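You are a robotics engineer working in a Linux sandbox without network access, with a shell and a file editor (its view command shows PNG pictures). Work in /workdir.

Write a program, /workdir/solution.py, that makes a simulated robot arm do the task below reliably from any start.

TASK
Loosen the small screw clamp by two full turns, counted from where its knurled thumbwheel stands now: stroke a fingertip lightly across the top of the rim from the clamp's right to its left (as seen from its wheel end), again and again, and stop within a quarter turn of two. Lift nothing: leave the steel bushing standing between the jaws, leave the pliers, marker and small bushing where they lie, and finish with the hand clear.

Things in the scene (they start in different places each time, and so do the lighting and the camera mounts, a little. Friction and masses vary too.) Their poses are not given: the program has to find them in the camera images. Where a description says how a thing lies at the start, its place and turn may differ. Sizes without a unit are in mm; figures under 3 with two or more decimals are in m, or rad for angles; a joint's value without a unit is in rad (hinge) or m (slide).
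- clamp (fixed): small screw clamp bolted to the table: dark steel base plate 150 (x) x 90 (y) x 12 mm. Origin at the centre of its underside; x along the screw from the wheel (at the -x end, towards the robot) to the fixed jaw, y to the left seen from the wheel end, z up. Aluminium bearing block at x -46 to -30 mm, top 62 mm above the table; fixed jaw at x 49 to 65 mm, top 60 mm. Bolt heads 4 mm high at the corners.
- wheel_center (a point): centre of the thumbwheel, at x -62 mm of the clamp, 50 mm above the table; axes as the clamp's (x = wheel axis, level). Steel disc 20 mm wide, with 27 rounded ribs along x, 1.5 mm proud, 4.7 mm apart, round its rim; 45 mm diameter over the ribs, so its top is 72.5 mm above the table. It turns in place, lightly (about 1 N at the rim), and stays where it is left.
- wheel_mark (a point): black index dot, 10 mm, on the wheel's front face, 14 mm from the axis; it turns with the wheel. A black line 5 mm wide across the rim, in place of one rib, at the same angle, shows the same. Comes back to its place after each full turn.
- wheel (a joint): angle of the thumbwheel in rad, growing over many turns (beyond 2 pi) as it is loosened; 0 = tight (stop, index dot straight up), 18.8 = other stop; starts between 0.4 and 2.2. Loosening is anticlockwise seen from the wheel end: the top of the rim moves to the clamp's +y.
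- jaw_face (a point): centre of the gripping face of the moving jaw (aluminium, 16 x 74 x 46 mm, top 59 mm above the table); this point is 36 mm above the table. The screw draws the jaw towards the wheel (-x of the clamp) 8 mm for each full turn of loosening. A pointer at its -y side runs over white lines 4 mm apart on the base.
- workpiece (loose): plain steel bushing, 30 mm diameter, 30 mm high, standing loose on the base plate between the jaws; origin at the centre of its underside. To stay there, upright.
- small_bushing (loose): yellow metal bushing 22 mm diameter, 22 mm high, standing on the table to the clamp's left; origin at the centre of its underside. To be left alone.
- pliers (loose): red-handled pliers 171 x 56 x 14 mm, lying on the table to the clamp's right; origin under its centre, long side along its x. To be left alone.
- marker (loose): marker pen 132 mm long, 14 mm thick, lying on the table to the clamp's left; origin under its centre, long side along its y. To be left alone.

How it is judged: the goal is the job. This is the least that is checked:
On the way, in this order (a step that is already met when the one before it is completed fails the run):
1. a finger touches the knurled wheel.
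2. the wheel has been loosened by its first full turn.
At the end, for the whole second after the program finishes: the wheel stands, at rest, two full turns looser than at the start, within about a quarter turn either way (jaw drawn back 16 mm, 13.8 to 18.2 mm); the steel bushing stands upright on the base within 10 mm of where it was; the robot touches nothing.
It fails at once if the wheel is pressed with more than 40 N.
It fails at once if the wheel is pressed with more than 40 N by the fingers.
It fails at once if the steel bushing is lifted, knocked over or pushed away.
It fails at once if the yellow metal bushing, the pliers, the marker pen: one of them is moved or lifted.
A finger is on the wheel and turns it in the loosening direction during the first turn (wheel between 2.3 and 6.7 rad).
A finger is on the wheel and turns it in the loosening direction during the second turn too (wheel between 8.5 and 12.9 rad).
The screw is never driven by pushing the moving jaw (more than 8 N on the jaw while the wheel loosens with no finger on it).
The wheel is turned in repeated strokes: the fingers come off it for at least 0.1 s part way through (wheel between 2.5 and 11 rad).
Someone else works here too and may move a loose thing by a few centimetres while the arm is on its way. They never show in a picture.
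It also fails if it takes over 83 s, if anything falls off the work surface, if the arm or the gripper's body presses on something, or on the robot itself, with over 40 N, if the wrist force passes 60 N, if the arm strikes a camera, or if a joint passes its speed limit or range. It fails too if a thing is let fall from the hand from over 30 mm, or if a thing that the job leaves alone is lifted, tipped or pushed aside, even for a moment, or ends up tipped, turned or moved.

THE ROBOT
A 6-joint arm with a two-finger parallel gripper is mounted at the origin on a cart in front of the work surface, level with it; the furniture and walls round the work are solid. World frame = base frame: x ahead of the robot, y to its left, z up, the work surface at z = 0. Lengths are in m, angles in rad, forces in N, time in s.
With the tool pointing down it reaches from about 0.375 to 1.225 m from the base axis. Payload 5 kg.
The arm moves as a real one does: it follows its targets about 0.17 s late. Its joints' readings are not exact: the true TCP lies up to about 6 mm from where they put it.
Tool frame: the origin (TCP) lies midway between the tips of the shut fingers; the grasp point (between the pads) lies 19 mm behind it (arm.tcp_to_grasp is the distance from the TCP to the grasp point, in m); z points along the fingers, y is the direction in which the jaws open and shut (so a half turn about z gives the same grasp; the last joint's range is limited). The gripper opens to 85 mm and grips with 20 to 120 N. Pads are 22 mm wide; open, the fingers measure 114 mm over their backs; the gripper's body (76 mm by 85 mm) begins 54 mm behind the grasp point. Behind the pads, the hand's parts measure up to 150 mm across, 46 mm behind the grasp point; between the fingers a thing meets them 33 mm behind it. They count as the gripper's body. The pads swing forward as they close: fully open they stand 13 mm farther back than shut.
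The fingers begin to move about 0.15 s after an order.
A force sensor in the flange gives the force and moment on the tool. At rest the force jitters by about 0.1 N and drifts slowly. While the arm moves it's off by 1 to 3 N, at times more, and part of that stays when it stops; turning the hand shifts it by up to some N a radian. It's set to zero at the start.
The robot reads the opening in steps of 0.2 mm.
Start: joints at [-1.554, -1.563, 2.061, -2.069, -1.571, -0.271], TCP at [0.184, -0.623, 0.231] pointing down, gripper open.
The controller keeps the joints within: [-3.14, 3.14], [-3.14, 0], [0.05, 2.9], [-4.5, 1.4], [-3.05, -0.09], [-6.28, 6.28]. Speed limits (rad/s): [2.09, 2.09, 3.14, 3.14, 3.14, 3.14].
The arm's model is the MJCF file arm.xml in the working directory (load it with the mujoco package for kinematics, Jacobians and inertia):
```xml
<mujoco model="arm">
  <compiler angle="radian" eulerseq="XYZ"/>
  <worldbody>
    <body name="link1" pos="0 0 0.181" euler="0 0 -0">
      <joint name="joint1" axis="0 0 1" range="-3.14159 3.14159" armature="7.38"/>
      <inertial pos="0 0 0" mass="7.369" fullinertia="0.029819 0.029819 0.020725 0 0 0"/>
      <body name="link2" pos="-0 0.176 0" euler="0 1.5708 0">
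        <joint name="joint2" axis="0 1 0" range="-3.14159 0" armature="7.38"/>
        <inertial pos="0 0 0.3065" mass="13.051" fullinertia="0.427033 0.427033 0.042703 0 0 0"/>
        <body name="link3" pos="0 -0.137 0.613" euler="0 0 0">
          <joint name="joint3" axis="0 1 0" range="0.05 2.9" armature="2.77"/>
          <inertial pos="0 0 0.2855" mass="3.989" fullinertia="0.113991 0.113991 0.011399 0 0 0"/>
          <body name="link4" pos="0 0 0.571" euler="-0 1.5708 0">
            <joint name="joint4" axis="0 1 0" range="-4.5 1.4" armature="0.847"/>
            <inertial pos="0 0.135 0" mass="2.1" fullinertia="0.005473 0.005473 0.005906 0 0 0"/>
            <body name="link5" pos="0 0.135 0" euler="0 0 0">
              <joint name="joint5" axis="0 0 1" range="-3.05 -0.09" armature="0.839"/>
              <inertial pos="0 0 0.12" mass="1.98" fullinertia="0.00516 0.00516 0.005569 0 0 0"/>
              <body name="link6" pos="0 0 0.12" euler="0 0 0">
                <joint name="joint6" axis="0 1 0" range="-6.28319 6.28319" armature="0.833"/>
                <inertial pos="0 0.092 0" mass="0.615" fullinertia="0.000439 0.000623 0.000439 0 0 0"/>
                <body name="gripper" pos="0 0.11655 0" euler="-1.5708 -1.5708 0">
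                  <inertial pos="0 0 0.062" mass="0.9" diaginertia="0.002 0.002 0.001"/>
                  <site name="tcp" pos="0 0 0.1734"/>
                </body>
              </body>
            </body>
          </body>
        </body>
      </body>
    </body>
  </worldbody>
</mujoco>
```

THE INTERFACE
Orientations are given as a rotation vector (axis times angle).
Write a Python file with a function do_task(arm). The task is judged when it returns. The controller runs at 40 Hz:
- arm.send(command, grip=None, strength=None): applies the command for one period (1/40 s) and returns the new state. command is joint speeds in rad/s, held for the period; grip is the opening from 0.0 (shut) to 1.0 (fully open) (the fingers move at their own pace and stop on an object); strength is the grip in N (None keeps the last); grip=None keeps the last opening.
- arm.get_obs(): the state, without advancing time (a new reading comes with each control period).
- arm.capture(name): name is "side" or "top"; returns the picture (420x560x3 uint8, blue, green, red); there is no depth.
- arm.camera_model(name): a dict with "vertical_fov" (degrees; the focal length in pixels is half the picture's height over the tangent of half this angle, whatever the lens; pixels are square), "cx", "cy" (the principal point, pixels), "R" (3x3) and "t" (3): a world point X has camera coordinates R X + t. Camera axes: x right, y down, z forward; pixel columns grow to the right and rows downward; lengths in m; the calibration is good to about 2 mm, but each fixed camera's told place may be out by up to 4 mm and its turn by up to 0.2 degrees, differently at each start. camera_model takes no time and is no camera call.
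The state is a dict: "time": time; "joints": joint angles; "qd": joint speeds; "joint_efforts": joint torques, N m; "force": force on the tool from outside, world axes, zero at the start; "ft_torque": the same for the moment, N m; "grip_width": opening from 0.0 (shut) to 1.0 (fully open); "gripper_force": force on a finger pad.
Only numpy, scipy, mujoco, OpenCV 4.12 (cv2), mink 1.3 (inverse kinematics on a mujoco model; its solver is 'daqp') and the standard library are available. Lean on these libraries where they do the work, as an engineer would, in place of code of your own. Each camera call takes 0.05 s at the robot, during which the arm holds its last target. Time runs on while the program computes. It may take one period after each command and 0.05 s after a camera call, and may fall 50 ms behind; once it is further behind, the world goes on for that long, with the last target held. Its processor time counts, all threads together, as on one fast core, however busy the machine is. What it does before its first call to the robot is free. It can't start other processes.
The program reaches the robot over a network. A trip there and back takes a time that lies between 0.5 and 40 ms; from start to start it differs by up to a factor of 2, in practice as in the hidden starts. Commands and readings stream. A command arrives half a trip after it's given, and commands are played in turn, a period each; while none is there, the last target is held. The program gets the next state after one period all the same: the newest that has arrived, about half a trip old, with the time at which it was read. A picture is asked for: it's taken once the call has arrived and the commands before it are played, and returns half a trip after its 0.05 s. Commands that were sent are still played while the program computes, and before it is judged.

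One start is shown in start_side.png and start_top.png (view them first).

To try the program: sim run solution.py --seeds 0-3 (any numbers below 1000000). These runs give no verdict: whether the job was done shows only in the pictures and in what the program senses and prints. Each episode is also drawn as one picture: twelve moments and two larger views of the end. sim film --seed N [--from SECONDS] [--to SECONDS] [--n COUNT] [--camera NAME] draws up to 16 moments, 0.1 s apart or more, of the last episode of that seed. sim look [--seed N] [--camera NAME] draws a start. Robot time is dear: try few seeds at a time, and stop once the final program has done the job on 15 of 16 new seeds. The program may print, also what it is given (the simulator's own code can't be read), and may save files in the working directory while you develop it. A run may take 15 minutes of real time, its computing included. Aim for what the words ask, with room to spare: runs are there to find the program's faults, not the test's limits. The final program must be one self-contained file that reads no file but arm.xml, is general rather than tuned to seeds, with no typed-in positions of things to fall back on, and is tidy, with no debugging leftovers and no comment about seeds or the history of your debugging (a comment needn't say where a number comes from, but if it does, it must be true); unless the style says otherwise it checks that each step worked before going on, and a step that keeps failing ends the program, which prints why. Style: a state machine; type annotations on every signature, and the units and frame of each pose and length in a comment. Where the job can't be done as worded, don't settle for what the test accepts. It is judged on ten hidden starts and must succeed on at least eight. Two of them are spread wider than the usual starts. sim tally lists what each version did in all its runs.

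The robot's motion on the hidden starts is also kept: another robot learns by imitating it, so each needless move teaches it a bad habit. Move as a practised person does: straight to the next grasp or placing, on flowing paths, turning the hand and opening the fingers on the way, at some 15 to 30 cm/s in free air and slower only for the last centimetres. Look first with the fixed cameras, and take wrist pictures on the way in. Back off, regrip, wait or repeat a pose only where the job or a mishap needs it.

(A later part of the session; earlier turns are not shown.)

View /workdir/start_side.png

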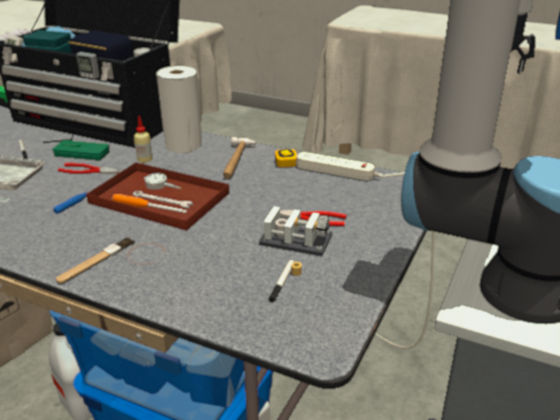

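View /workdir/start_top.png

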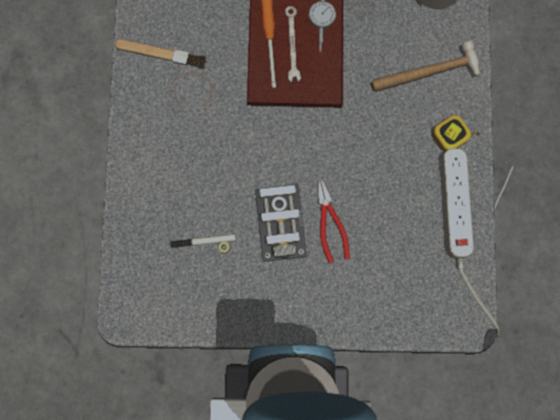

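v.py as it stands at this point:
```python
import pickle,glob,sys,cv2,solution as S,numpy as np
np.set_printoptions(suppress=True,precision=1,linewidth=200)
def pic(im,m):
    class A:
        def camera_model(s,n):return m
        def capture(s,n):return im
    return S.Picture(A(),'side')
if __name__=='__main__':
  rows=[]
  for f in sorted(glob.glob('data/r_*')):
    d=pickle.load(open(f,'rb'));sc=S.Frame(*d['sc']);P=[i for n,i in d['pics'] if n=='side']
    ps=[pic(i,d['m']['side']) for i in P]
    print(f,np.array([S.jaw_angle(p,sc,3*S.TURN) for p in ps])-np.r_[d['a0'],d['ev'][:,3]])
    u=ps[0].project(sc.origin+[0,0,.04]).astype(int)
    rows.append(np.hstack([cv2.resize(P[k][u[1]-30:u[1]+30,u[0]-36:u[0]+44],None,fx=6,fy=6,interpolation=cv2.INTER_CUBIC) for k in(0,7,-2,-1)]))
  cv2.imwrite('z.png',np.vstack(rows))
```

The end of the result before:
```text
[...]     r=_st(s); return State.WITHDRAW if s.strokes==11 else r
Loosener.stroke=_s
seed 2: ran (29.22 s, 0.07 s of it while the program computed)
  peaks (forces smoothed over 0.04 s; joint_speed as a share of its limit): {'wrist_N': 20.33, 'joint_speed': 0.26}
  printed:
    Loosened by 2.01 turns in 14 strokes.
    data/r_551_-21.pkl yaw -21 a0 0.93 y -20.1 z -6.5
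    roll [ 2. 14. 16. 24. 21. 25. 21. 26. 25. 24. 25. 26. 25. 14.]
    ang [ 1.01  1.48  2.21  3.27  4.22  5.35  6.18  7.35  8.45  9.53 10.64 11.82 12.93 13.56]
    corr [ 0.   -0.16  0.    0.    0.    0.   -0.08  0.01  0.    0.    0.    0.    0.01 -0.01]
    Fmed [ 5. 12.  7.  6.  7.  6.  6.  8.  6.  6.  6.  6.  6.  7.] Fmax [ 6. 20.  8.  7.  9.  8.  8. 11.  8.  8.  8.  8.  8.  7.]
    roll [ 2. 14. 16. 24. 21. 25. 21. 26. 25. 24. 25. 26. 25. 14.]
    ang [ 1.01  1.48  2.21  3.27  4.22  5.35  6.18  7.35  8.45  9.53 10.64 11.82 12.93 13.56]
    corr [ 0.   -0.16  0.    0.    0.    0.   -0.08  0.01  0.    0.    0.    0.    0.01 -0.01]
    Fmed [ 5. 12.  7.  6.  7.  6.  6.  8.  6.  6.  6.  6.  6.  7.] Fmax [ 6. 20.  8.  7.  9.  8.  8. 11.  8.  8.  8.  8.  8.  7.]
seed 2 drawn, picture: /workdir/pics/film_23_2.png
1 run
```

```bash
cd /workdir; sed -n 1,85p solution.py; sed -n '/^class Loosener/,$p' solution.py; awk 'length>120' solution.py
```

```text
"""Loosen the screw clamp by two turns, stroking its thumbwheel with the tip of the shut fingers.

The fixed cameras find the clamp and a light touch finds the height of the rim. The turns are counted
from the distance the fingertip rolls on the rim. After each stroke the side camera bounds that count
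by the travel of the jaw's brass collar, and corrects it by the black line on the rim if that is in view.

Units are m, rad, N and s. Frames:
  world  the robot's base: x ahead, y left, z up, the table at z = 0
  clamp  origin under the base plate's centre: x from the wheel to the fixed jaw, y left, z up
  rim    the clamp's axes, origin at the top of the wheel as the cameras place it
"""
from __future__ import annotations

from dataclasses import dataclass
from enum import Enum, auto
from typing import Any, Callable

import cv2
import mink
import mujoco
import numpy as np
from scipy.ndimage import gaussian_filter1d
from scipy.optimize import least_squares
from scipy.spatial.transform import Rotation

Array = np.ndarray

TURN = 2 * np.pi                             # rad
DT = 1 / 40                                  # s, control period
UP = np.array([0.0, 0.0, 1.0])               # unit vector, the same in all three frames

# The clamp (m, clamp frame).
BASE_HALF = (0.075, 0.045)                   # half length and half width of the base plate
WHEEL_CENTRE = np.array([-0.062, 0.0, 0.050])
WHEEL_RADIUS = 0.0225                        # over the ribs
WHEEL_HALF_WIDTH = 0.010
LINE_RADIUS = 0.0215                         # of the black line on the rim
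BAR_TOP = 0.060                              # z of the three aluminium bars' tops, to within 2 mm
BAR_HALF = 0.008                             # half a bar's thickness along x
BARS = ((-0.038, 0.032), (0.009, 0.037), (0.057, 0.035))   # (centre x, half width) at the start
COLLAR_RADIUS = 0.0085                       # of the two brass collars on the screw
BEARING_COLLAR_X = (-0.058, -0.040)          # range that holds the bearing block's collar
JAW_COLLAR_X = (-0.026, 0.008)               # range that holds the moving jaw's collar
TIGHT_COLLAR_GAP = 0.0478                    # between the collars at wheel angle 0, measured in pictures
JAW_PER_RAD = 0.008 / TURN                   # m/rad, towards -x

# Seeing.
SEARCH_X, SEARCH_Y = (0.25, 1.0), (-0.45, 0.45)   # m, world: the part of the table that is searched
SEARCH_YAW = np.radians(np.arange(-80, 81, 5))    # rad, world: the wheel end faces the robot
MIN_TOP_MATCH, MIN_SIDE_MATCH = 0.4, 0.3     # normalised correlation
MIN_LINE_CONTRAST = 0.18                     # share by which the line is darker than the rim beside it
LINE_GATE = 1.2                              # rad, farthest the line may be from where it is expected
MIN_COLLAR_CONTRAST = 0.04                   # yellowness above that of the rest of the screw
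JAW_SLACK = 0.8                              # rad, allowed between the count and the jaw's reading

# Moving.
MAX_JOINT_SPEED = 1.7                        # rad/s
TRAVEL_SPEED = 0.28                          # m/s
ACCELERATION = 0.7                           # m/s^2
LANDING_RATE = 6.0                           # 1/s, speed allowed per metre still to go
TOUCH_SPEED = 0.006                          # m/s
TOUCH_FROM, TOUCH_TO = 0.008, -0.012         # m, rim frame: z range in which the rim is felt for
TOUCH_Y = -0.005                             # m, rim frame: right of the top, where the first stroke starts
SWOOP = 0.10                                 # m, height from which a free path curves down onto its goal
CLEAR_HEIGHT = 0.10                          # m, final rise of the hand

# Stroking.
HALF_STROKE = 0.018                          # m along rim y, each way from the top of the wheel
HALF_CONTACT = 0.010                         # m along rim y, the part of it in which the tip is on the rim
EDGE_TRAVEL = 0.003                          # m of rim per stroke, pushed too lightly to be felt
LIFT = 0.006                                 # m above the stroke, on the way back
FIRST_STROKE_TIME, STROKE_TIME, RETURN_TIME = 1.0, 0.8, 0.55   # s
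FINGER_STIFFNESS = 35e3                      # N/m, fingertip on the rim
PRESS_DEPTH = 0.0005                         # m below the rim: about 8 N with the arm's own give
GAP_DEPTH = 0.00025                          # m deeper, to reach past the rib that the black line replaces
GAP_ANGLES = (-0.6, 0.25)                    # rad, wheel angles from which a stroke meets that gap early
MISS_DEPTH = 0.0002                          # m deeper after a stroke that did not grip
FELT_FORCE, YIELD_FORCE, ABORT_FORCE = 2.5, 15.0, 32.0   # N
FELT_PAD_FORCE = 0.2                         # N

# The goal.
GOAL = 2 * TURN                              # rad of loosening
CLOSE_ENOUGH = 0.3                           # rad short of the goal that is not worth another stroke
GO_BACK = 0.7                                # rad short of the goal for which the hand comes back
TOLERANCE = TURN / 4                         # rad
class Loosener:
    """The state machine: each state's method does its step, checks it and names the next state."""

    rim: Frame           # the rim frame
    side_clamp: Frame    # the clamp frame as the side camera sees it, calibration error included
    start_collar: float  # m, x of the jaw's collar in side_clamp at the start
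    start_angle: float   # rad, the wheel at the start
    angle: float         # rad, the wheel now
    seen_angle: float    # rad, the wheel when its angle was last read in a picture
    rim_z: float         # m, rim frame: TCP height at which the tip just touches the top of the wheel
    force_zero: float    # N along world z, the force reading with the tip free

    def __init__(self, arm: Any) -> None:
        self.arm = arm
        self.hand = Hand(arm)
        self.rim_y = TOUCH_Y                 # m, rim frame: TCP y at the middle of a stroke's contact
        self.trace: list[Array] = []         # since the last count: TCP y and z (m, rim frame), press (N)
        self.strokes = self.misses = self.looks = 0

    def run(self) -> None:
        steps: dict[State, Callable[[], State]] = {
            State.LOCATE: self.locate, State.APPROACH: self.approach, State.TOUCH: self.touch,
            State.STROKE: self.stroke, State.RETURN: self.swing_back, State.COUNT: self.count,
            State.WITHDRAW: self.withdraw, State.VERIFY: self.verify, State.REJOIN: self.rejoin}
        state = State.LOCATE
        try:
            while state is not State.DONE:
                if self.hand.state["time"] > TIME_LIMIT:
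                    raise StepFailed("out of time")
                state = steps[state]()
        except StepFailed as failure:
            print(f"Stopped in {state.name}: {failure}")
            if state not in (State.LOCATE, State.VERIFY):
                self.hand.guarded = False
                self.hand.rise()

    def locate(self) -> State:
        """Find the clamp and the wheel's angle with both cameras."""
        top, side = Picture(self.arm, "top"), Picture(self.arm, "side")
        top_score, top_clamp = fit_bars(top, search_table(top), 0.005, np.radians(np.arange(-4, 4.1, 0.5)))
        side_score, self.side_clamp = fit_bars(side, top_clamp, 0.035, np.zeros(1))
        collars = (collar_x(top, top_clamp, BEARING_COLLAR_X), collar_x(top, top_clamp, JAW_COLLAR_X),
                   collar_x(side, self.side_clamp, JAW_COLLAR_X))
        if top_score < MIN_TOP_MATCH or side_score < MIN_SIDE_MATCH or None in collars:
            self.looks += 1
            if self.looks == MAX_LOOKS:
                raise StepFailed(f"the clamp is not recognised (match {top_score:.2f} from the top, "
                                 f"{side_score:.2f} from the side; {collars.count(None)} collar readings missing)")
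            return State.LOCATE
        clamp = merge_views([(top, top_clamp), (side, self.side_clamp)])
        self.rim = Frame(clamp.to_world(WHEEL_CENTRE + WHEEL_RADIUS * UP), clamp.yaw)
        bearing_collar, jaw_collar, self.start_collar = collars
        by_jaw = (TIGHT_COLLAR_GAP - (jaw_collar - bearing_collar)) / JAW_PER_RAD
        by_line = line_angle(side, self.side_clamp, by_jaw)
        self.start_angle = self.angle = self.seen_angle = by_jaw if by_line is None else by_line
        return State.APPROACH

    def approach(self) -> State:
        """Come to just above the wheel, pointing down, with the pads' width along the stroke."""
        axis, across, _ = yaw_matrix(self.rim.yaw).T
        attitudes = [Rotation.from_matrix(np.column_stack([sign * across, sign * axis, -UP])) for sign in (1, -1)]
        attitude = min(attitudes, key=lambda option: (option * self.hand.attitude.inv()).magnitude())
        goal = self.rim.to_world(np.array([0.0, TOUCH_Y, TOUCH_FROM]))   # m, world
        self.hand.swoop(goal, attitude)
        if np.linalg.norm(self.hand.position() - goal) > 0.02:
            raise StepFailed("the hand did not get to the wheel")
        if self.hand.state["grip_width"] > 0.05:
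            raise StepFailed("the fingers did not shut")
        return State.TOUCH

    def touch(self) -> State:
        """Sink until the fingertip feels the rim."""
        for z in np.arange(TOUCH_FROM, TOUCH_TO, -TOUCH_SPEED * DT):
            self.force_zero = self.hand.recent_lift()
            _, height, press = self.move_tip(TOUCH_Y, z)
            on_pad = self.hand.state["gripper_force"] > FELT_PAD_FORCE
            if press > (FELT_FORCE if on_pad else 3 * FELT_FORCE):
                self.rim_z = height + press / FINGER_STIFFNESS
                self.trace.clear()
                return State.STROKE
        raise StepFailed("the fingertip did not meet the wheel")

    def stroke(self) -> State:
        """Draw the fingertip across the rim from right to left; the last stroke only as far as is needed."""
        first = self.strokes == 0
        needed = self.remaining() * WHEEL_RADIUS   # m of rim
        last = needed < 2 * HALF_CONTACT + CLOSE_ENOUGH * WHEEL_RADIUS
        start = self.rim.from_world(self.hand.target)[1]
        end = self.rim_y + (needed - HALF_CONTACT if last else HALF_STROKE)
        depth = PRESS_DEPTH + (GAP_DEPTH if GAP_ANGLES[0] < wrap(self.angle) < GAP_ANGLES[1] else 0.0)
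        # The first touch may have been on the wheel's flank, so the first stroke climbs at the least rise in force.
        yield_force = FELT_FORCE if first else YIELD_FORCE
        for share in phases(FIRST_STROKE_TIME if first else STROKE_TIME):
            _, height, press = self.move_tip(start + (end - start) * ease(share), self.rim_z - depth)
            if press > yield_force:
                self.rim_z = max(self.rim_z, height + press / FINGER_STIFFNESS)
        self.strokes += 1
        return State.WITHDRAW if last else State.RETURN

    def swing_back(self) -> State:
        """Arc back over the wheel, off the rim, to where the next stroke starts."""
        _, start, z = self.rim.from_world(self.hand.target)
        end = self.rim_y - HALF_STROKE
        for share in phases(RETURN_TIME):
            self.move_tip(start + (end - start) * ease(share), z + LIFT * np.sin(np.pi * share) ** 1.5)
        return State.COUNT

    def count(self) -> State:
        """Check that the stroke turned the wheel, and aim the next one by what the fingertip felt."""
        felt = np.array([sample for sample in self.trace if sample[2] > FELT_FORCE])
        rolled, before = self.rolled(), self.angle
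        self.force_zero = self.hand.recent_lift()
        self.update_angle(rolled)
        if self.strokes == 1:   # only part of a stroke, begun on top of the wheel
            return State.STROKE
        if min(rolled, (self.angle - before) * WHEEL_RADIUS) < HALF_CONTACT:
            self.misses += 1
            self.rim_z -= MISS_DEPTH
            if self.misses == MAX_MISSES:
                raise StepFailed("the strokes do not turn the wheel")
        else:
            self.misses = 0
            self.rim_y += 0.7 * (np.median(felt[:, 0]) - self.rim_y)
            self.rim_z += 0.5 * (np.percentile(felt[:, 1] + felt[:, 2] / FINGER_STIFFNESS, 70) - self.rim_z)
        return State.WITHDRAW if self.remaining() < CLOSE_ENOUGH else State.STROKE

    def withdraw(self) -> State:
        """Lift the hand clear."""
        self.hand.rise()
        return State.VERIFY

    def verify(self) -> State:
        """Read the wheel once more with the hand out of the way."""
        self.update_angle(self.rolled())
        if self.remaining() > GO_BACK:
            return State.REJOIN
        turns = (self.angle - self.start_angle) / TURN
        if self.remaining() < -TOLERANCE:
            raise StepFailed(f"the wheel went too far: {turns:.2f} turns")
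        print(f"Loosened by {turns:.2f} turns in {self.strokes} strokes.")
        return State.DONE

    def rejoin(self) -> State:
        """Come back down beside the wheel for one more stroke."""
        goal = np.array([0.0, self.rim_y - HALF_STROKE, self.rim_z])   # m, rim frame
        self.hand.swoop(self.rim.to_world(goal), self.hand.attitude)
        self.force_zero = self.hand.recent_lift()
        return State.STROKE

    def remaining(self) -> float:
        """Loosening (rad) still to do."""
        return self.start_angle + GOAL - self.angle

    def move_tip(self, y: float, z: float) -> Array:
        """One period towards (0, y, z) (m, rim frame); records and returns the sensed y, z and press (N)."""
        self.hand.step(self.rim.to_world(np.array([0.0, y, z])))
        sample = np.append(self.rim.from_world(self.hand.position())[1:], self.hand.lift_forces[-1] - self.force_zero)
        self.trace.append(sample)
        return sample

    def rolled(self) -> float:
        """Rim travel (m) under the fingertip since the last count."""
        if len(self.trace) < 2:
            return 0.0
        y, _, press = np.array(self.trace).T
        felt = np.diff(y)[press[1:] > FELT_FORCE].clip(0).sum()
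        return felt + min(felt, EDGE_TRAVEL)

    def update_angle(self, rolled: float) -> None:
        """Add rolled (m of rim) to the count, then correct it by what the side camera sees."""
        self.angle += rolled / WHEEL_RADIUS
        self.trace.clear()
        side = Picture(self.arm, "side")
        collar = collar_x(side, self.side_clamp, JAW_COLLAR_X)
        if collar is not None:
            by_jaw = self.start_angle + (self.start_collar - collar) / JAW_PER_RAD
            self.angle = self.seen_angle = float(np.clip(self.angle, by_jaw - JAW_SLACK, by_jaw + JAW_SLACK))
        by_line = line_angle(side, self.side_clamp, self.angle)
        if by_line is not None:
            self.angle = self.seen_angle = by_line
        if self.angle - self.seen_angle > TURN:
            raise StepFailed("neither the jaw nor the line on the rim has been seen for a whole turn")


def do_task(arm: Any) -> None:
    Loosener(arm).run()
```

```bash
cd /workdir; python - <<'E'
s=open('solution.py').read()
a='''            self.misses += 1
            self.rim_z -= MISS_DEPTH
            if self.misses == MAX_MISSES:
                raise StepFailed("the strokes do not turn the wheel")
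'''
assert a in s
s=s.replace(a,"            self.note_miss()\n")
s=s.replace('''        if self.remaining() > GO_BACK:
''','''        if self.remaining() > GO_BACK:
            self.note_miss()
''')
s=s.replace('''    def remaining(self)''','''    def note_miss(self) -> None:
        """A stroke fell short: press a little deeper, or give up after several in a row."""
        self.misses += 1
        self.rim_z -= MISS_DEPTH
        if self.misses == MAX_MISSES:
            raise StepFailed("the strokes do not turn the wheel")

    def remaining(self)''')
open('solution.py','w').write(s)
E
sim run solution.py --seeds 1000-1007 | grep -v drawn; ls pics | tail -12
```

```text
seed 1000: ran (27.16 s, 0.07 s of it while the program computed)
  peaks (forces smoothed over 0.04 s; joint_speed as a share of its limit): {'wrist_N': 14.79, 'joint_speed': 0.22}
  printed:
    Loosened by 1.92 turns in 14 strokes.
seed 1001: ran (26.8 s, 0.07 s of it while the program computed)
  peaks (forces smoothed over 0.04 s; joint_speed as a share of its limit): {'wrist_N': 11.52, 'joint_speed': 0.22}
  printed:
    Loosened by 2.01 turns in 14 strokes.
seed 1002: ran (26.78 s, 0.07 s of it while the program computed)
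  peaks (forces smoothed over 0.04 s; joint_speed as a share of its limit): {'wrist_N': 14.49, 'joint_speed': 0.22}
  printed:
    Loosened by 2.01 turns in 14 strokes.
seed 1003: ran (27.56 s, 0.07 s of it while the program computed)
  peaks (forces smoothed over 0.04 s; joint_speed as a share of its limit): {'wrist_N': 13.7, 'joint_speed': 0.22}
  printed:
    Loosened by 1.96 turns in 14 strokes.
seed 1004: ran (26.7 s, 0.05 s of it while the program computed)
  peaks (forces smoothed over 0.04 s; joint_speed as a share of its limit): {'wrist_N': 14.69, 'joint_speed': 0.22}
  printed:
    Loosened by 2.00 turns in 14 strokes.
seed 1005: ran (26.82 s, 0.07 s of it while the program computed)
  peaks (forces smoothed over 0.04 s; joint_speed as a share of its limit): {'wrist_N': 11.82, 'joint_speed': 0.22}
  printed:
    Loosened by 1.96 turns in 14 strokes.
seed 1006: ran (27.17 s, 0.07 s of it while the program computed)
  peaks (forces smoothed over 0.04 s; joint_speed as a share of its limit): {'wrist_N': 15.2, 'joint_speed': 0.23}
  printed:
    Loosened by 1.99 turns in 14 strokes.
seed 1007: ran (27.04 s, 0.07 s of it while the program computed)
  peaks (forces smoothed over 0.04 s; joint_speed as a share of its limit): {'wrist_N': 16.02, 'joint_speed': 0.24}
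  printed:
    Loosened by 1.99 turns in 14 strokes.
8 run
film_22_7.png
film_23_2.png
film_31_1000.png
film_31_1001.png
film_31_1002.png
film_31_1003.png
film_31_1004.png
film_31_1005.png
film_31_1006.png
film_31_1007.png
film_9_0.png
part_0_4.png
```

```bash
cd /workdir; sim run solution.py --seeds 1008-1015 | grep -v drawn; sim look --seed 1000 --camera side; python - <<'E'
import cv2,glob,numpy as np
T=[]
for s in range(1000,1016):
    im=cv2.imread(glob.glob('pics/film_*_%d.png'%s)[0])
    a=cv2.resize(im[85:165,95:205],(440,320),interpolation=cv2.INTER_CUBIC)
    b=cv2.resize(im[675+170:675+330,600+190:600+410],(440,320),interpolation=cv2.INTER_CUBIC)
    cv2.putText(a,str(s),(5,20),0,.7,(0,255,255),2);T.append(np.hstack([a,b]))
for k in(0,1): cv2.imwrite('z%d.png'%k,np.vstack([np.hstack(T[8*k+i:8*k+i+2]) for i in range(0,8,2)]))
E
```

View /workdir/z0.png

View /workdir/z1.png

```text
seed 1008: ran (27.02 s, 0.07 s of it while the program computed)
  peaks (forces smoothed over 0.04 s; joint_speed as a share of its limit): {'wrist_N': 10.66, 'joint_speed': 0.22}
  printed:
    Loosened by 2.01 turns in 14 strokes.
seed 1009: ran (27.07 s, 0.09 s of it while the program computed)
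  peaks (forces smoothed over 0.04 s; joint_speed as a share of its limit): {'wrist_N': 12.78, 'joint_speed': 0.23}
  printed:
    Loosened by 2.02 turns in 14 strokes.
seed 1010: ran (28.6 s, 0.07 s of it while the program computed)
  peaks (forces smoothed over 0.04 s; joint_speed as a share of its limit): {'wrist_N': 13.48, 'joint_speed': 0.23}
  printed:
    Loosened by 2.00 turns in 15 strokes.
seed 1011: ran (27.12 s, 0.07 s of it while the program computed)
  peaks (forces smoothed over 0.04 s; joint_speed as a share of its limit): {'wrist_N': 15.37, 'joint_speed': 0.26}
  printed:
    Loosened by 1.94 turns in 14 strokes.
seed 1012: ran (27.06 s, 0.06 s of it while the program computed)
  peaks (forces smoothed over 0.04 s; joint_speed as a share of its limit): {'wrist_N': 13.51, 'joint_speed': 0.23}
  printed:
    Loosened by 2.02 turns in 14 strokes.
seed 1013: ran (26.99 s, 0.06 s of it while the program computed)
  peaks (forces smoothed over 0.04 s; joint_speed as a share of its limit): {'wrist_N': 17.05, 'joint_speed': 0.23}
  printed:
    Loosened by 1.94 turns in 14 strokes.
seed 1014: ran (28.37 s, 0.07 s of it while the program computed)
  peaks (forces smoothed over 0.04 s; joint_speed as a share of its limit): {'wrist_N': 10.28, 'joint_speed': 0.22}
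  printed:
    Loosened by 2.02 turns in 15 strokes.
seed 1015: ran (27.13 s, 0.07 s of it while the program computed)
  peaks (forces smoothed over 0.04 s; joint_speed as a share of its limit): {'wrist_N': 15.22, 'joint_speed': 0.26}
  printed:
    Loosened by 2.02 turns in 14 strokes.
8 run
picture: /workdir/pics/look_1.png
```

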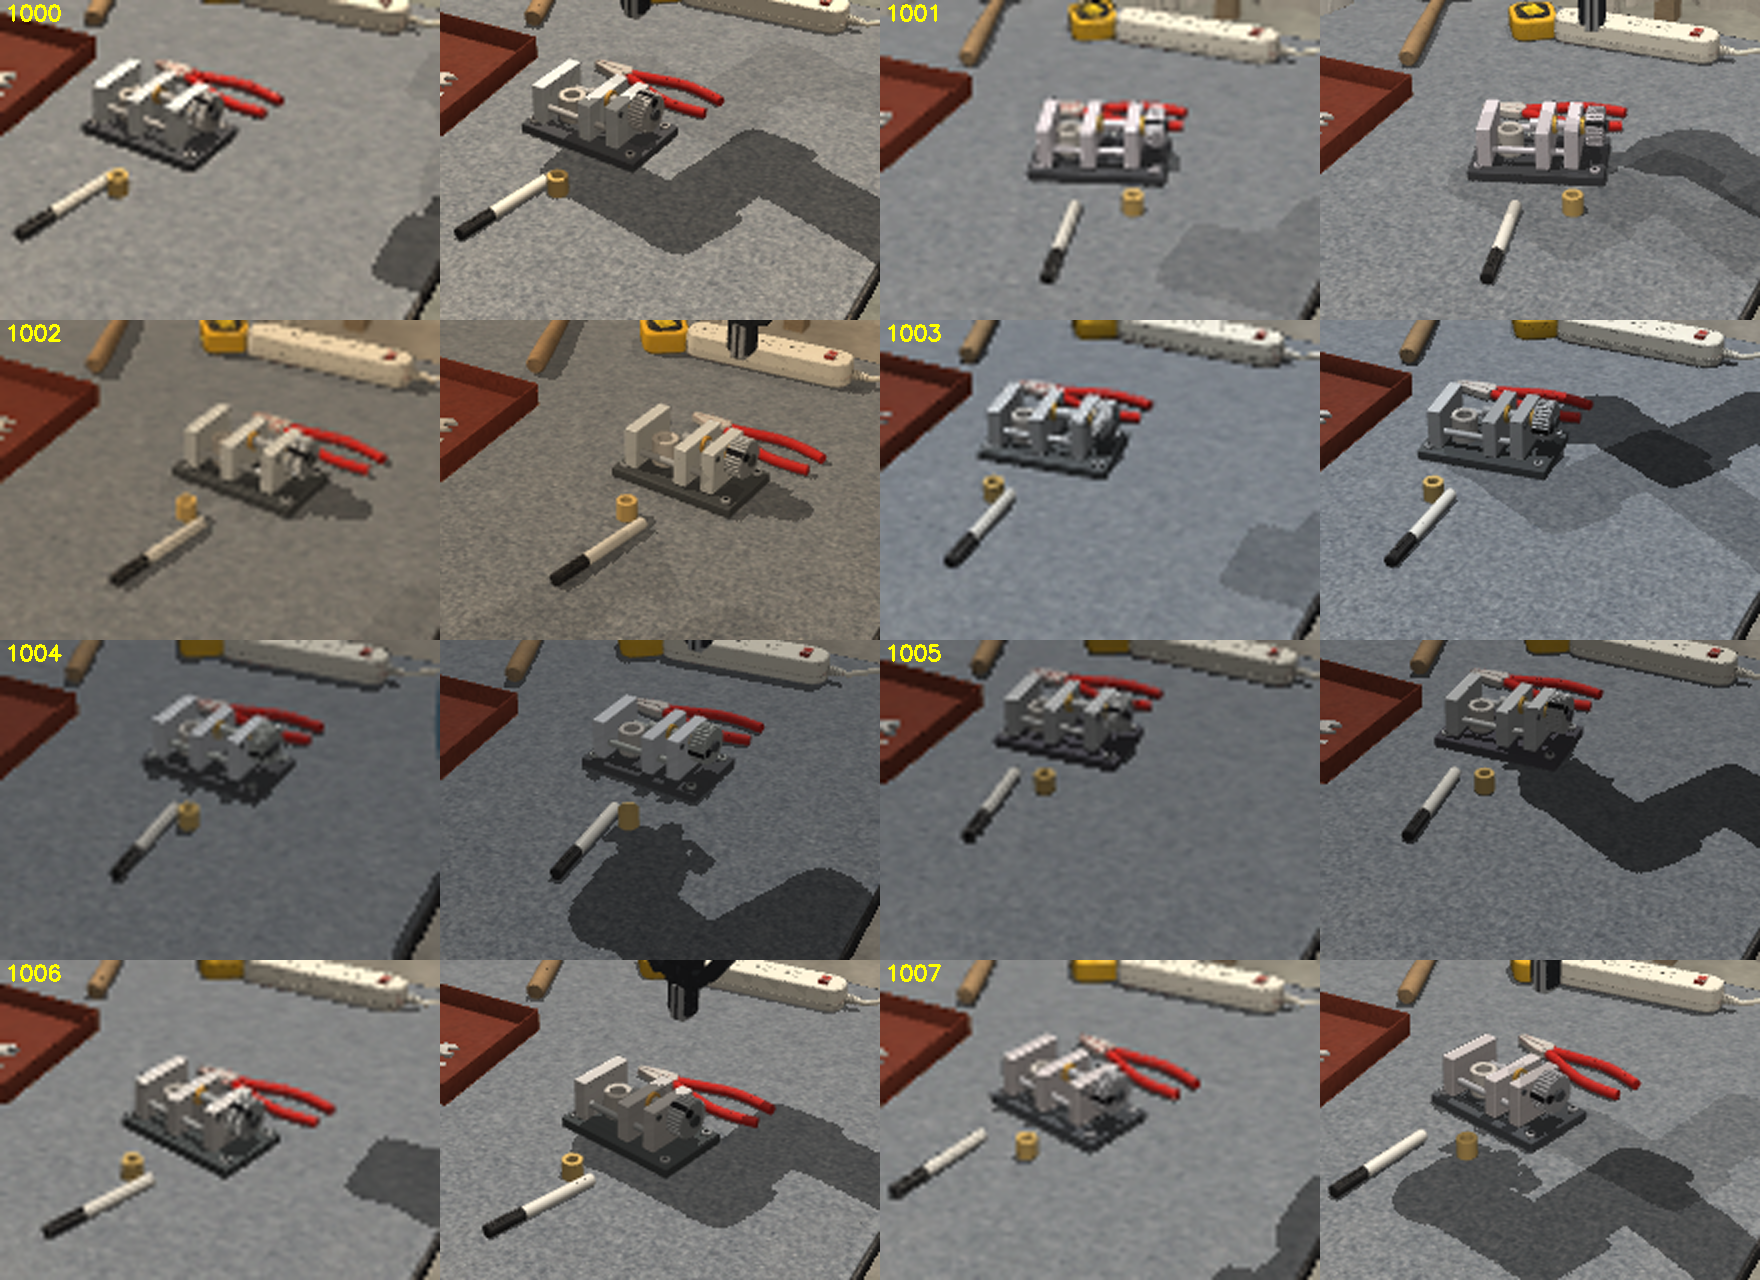

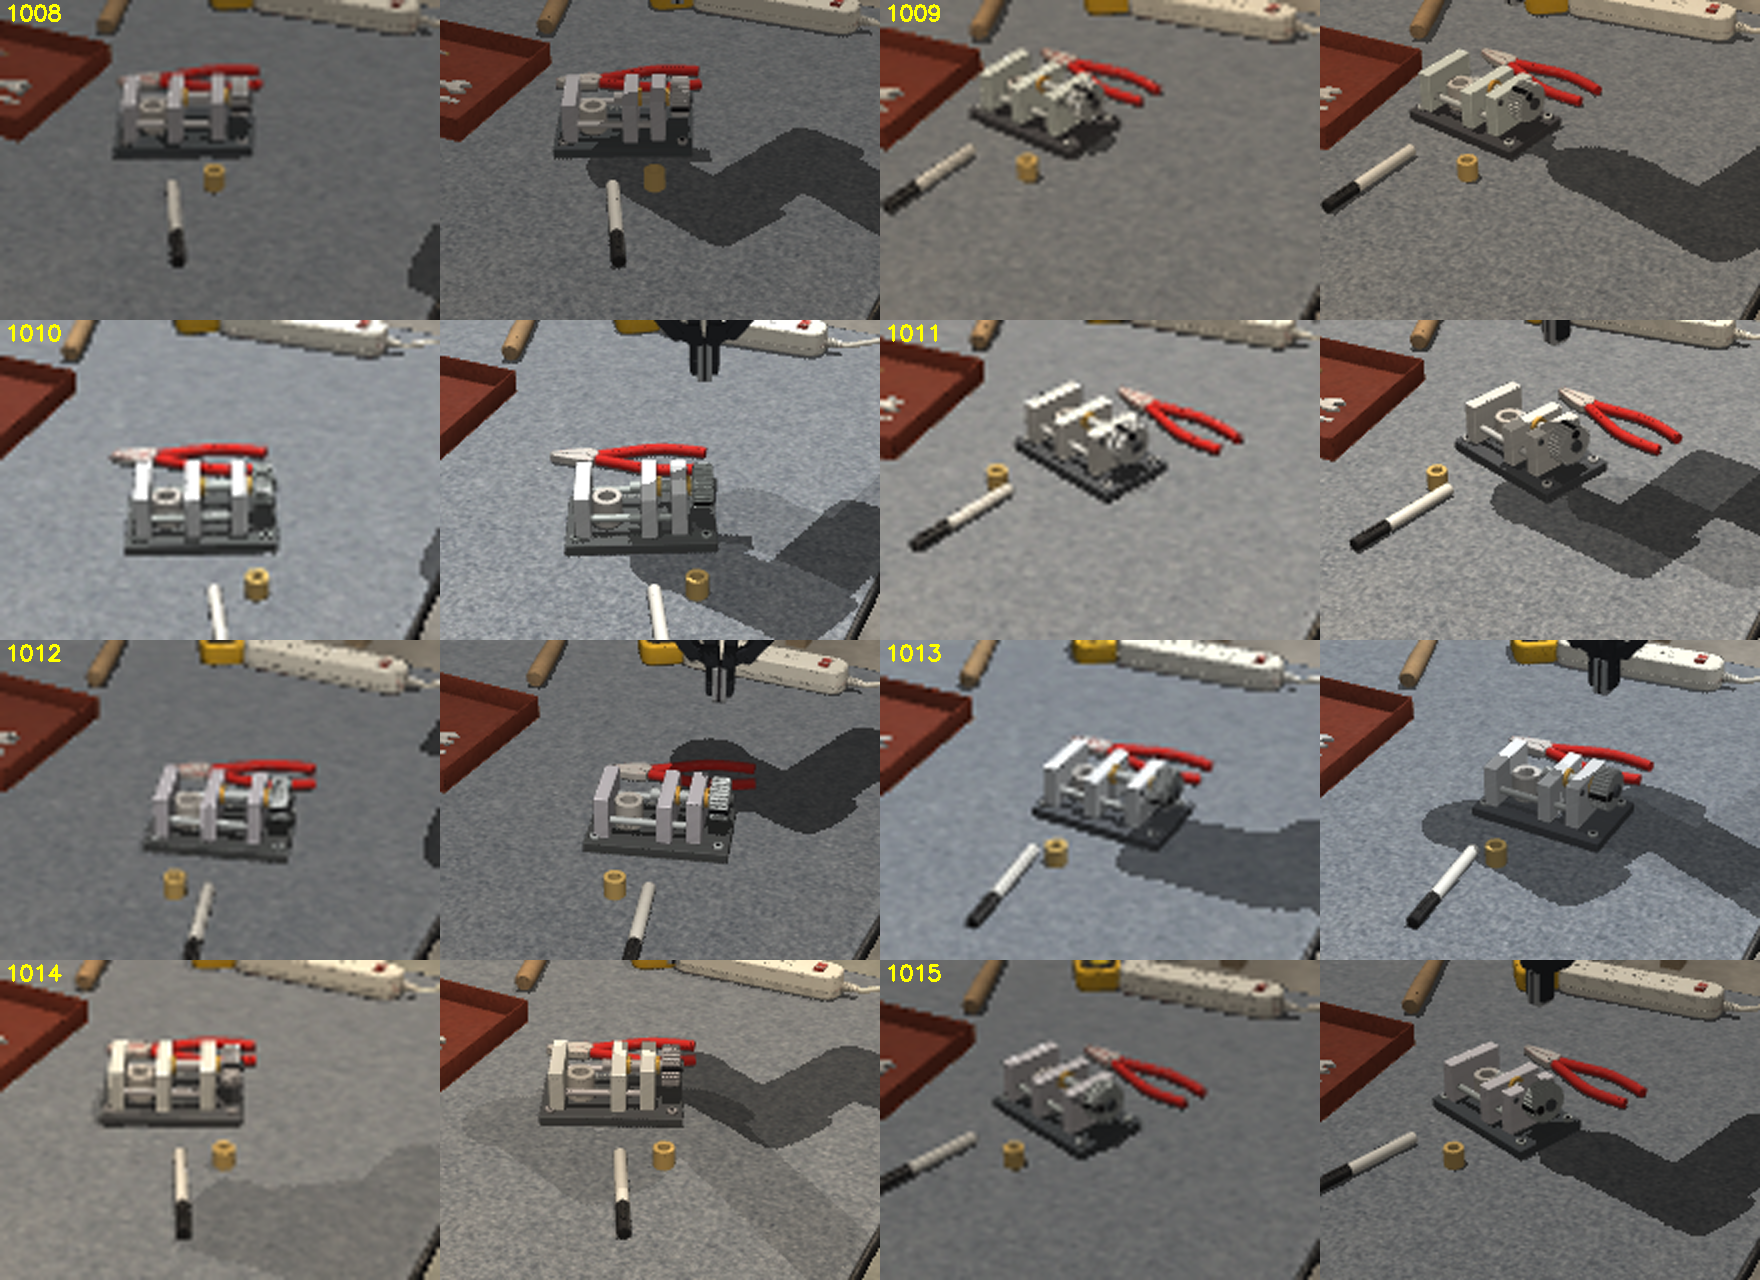

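```bash
cd /workdir; cat > sh.py <<'E'
import pickle,glob,solution as S,numpy as np,cv2
from v import pic
T=[]
for f in sorted(glob.glob('data/r_*')):
    d=pickle.load(open(f,'rb'));sc=S.Frame(*d['sc']);P=[i for n,i in d['pics'] if n=='side']
    if len(P)<3: continue
    out=[]
    for k in(0,1,2):
        s,fr=S.fit_bars(pic(P[k],d['m']['side']),S.Frame(sc.origin+[.006,-.008,0],sc.yaw),.035,np.zeros(1))
        out.append('%.2f %s'%(s,(sc.from_world(fr.origin)[:2]*1e3).round()))
    print(f,out)
    u=pic(P[0],d['m']['side']).project(sc.origin+[0,0,.04]).astype(int)
    T.append(cv2.resize(P[1][u[1]-30:u[1]+30,u[0]-36:u[0]+44],None,fx=3,fy=3,interpolation=cv2.INTER_CUBIC))
cv2.imwrite('z.png',np.hstack(T))
E
python sh.py; sim tally solution.py
```

View /workdir/z.png

```text
data/r_445_57.pkl ['0.61 [-0. -0.]', '0.49 [-0.  1.]', '0.46 [-1.  1.]']
data/r_493_67.pkl ['0.63 [-0.  1.]', '0.57 [-0.  2.]', '0.55 [-1.  2.]']
data/r_496_116.pkl ['0.57 [-0. -0.]', '0.42 [-1.  1.]', '0.41 [-1.  1.]']
data/r_501_45.pkl ['0.61 [ 0. -1.]', '0.50 [ 0. -1.]', '0.48 [-1.  0.]']
data/r_520_88.pkl ['0.58 [ 0. -1.]', '0.47 [0. 0.]', '0.46 [-1.  1.]']
data/r_538_-28.pkl ['0.57 [0. 1.]', '0.47 [0. 2.]', '0.44 [0. 2.]']
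data/r_551_-21.pkl ['0.57 [0. 1.]', '0.38 [-1.  3.]', '0.36 [-1.  3.]']
data/r_561_11.pkl ['0.55 [0. 0.]', '0.44 [0. 1.]', '0.42 [-1.  2.]']
version 1, grab.py: 8 runs, on seeds 0-7; peak wrist force 0 N, highest fall 0 mm, largest shift of a thing to be left alone 0 mm
version 2, ex1.py: 1 runs, on seeds 0; peak wrist force 14 N, highest fall 0 mm, largest shift of a thing to be left alone 0 mm
version 3, ex2.py: 4 runs, on seeds 0-2,5; peak wrist force 15 N, highest fall 0 mm, largest shift of a thing to be left alone 0 mm
version 4, dev.py: 3 runs, on seeds 1-3; peak wrist force 15 N, highest fall 0 mm, largest shift of a thing to be left alone 0 mm
version 5, dev.py: 4 runs, on seeds 3-6; peak wrist force 16 N, highest fall 0 mm, largest shift of a thing to be left alone 0 mm
version 6, f1.py: 1 runs, on seeds 2; peak wrist force 2 N, highest fall 0 mm, largest shift of a thing to be left alone 0 mm
version 7, f2.py: 1 runs, on seeds 7; peak wrist force 17 N, highest fall 0 mm, largest shift of a thing to be left alone 0 mm
version 8, f1.py: 1 runs, on seeds 2; peak wrist force 20 N, highest fall 0 mm, largest shift of a thing to be left alone 0 mm
version 9, solution.py as it stands: 16 runs, on seeds 1000-1015; peak wrist force 17 N, highest fall 0 mm, largest shift of a thing to be left alone 0 mm
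```

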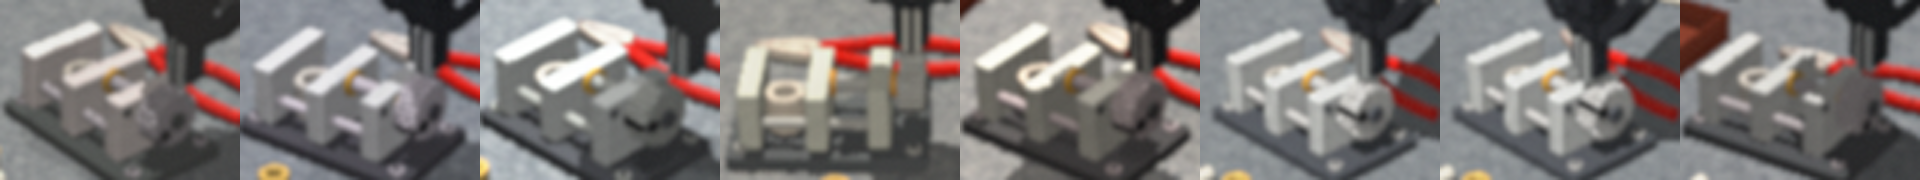

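```bash
cd /workdir; mkdir -p /tmp/dev && mv c.py dev.py ed.py ex1.py ex2.py f1.py f2.py grab.py mot.py off.py per.py pl.py rec.py sh.py v.py t1.txt p.png z*.png data /tmp/dev/; rm -rf __pycache__; ls; sim tally solution.py | tail -1
```

```text
arm.xml
pics
solution.py
start_side.png
start_top.png
version 9, solution.py as it stands: 16 runs, on seeds 1000-1015; peak wrist force 17 N, highest fall 0 mm, largest shift of a thing to be left alone 0 mm
```

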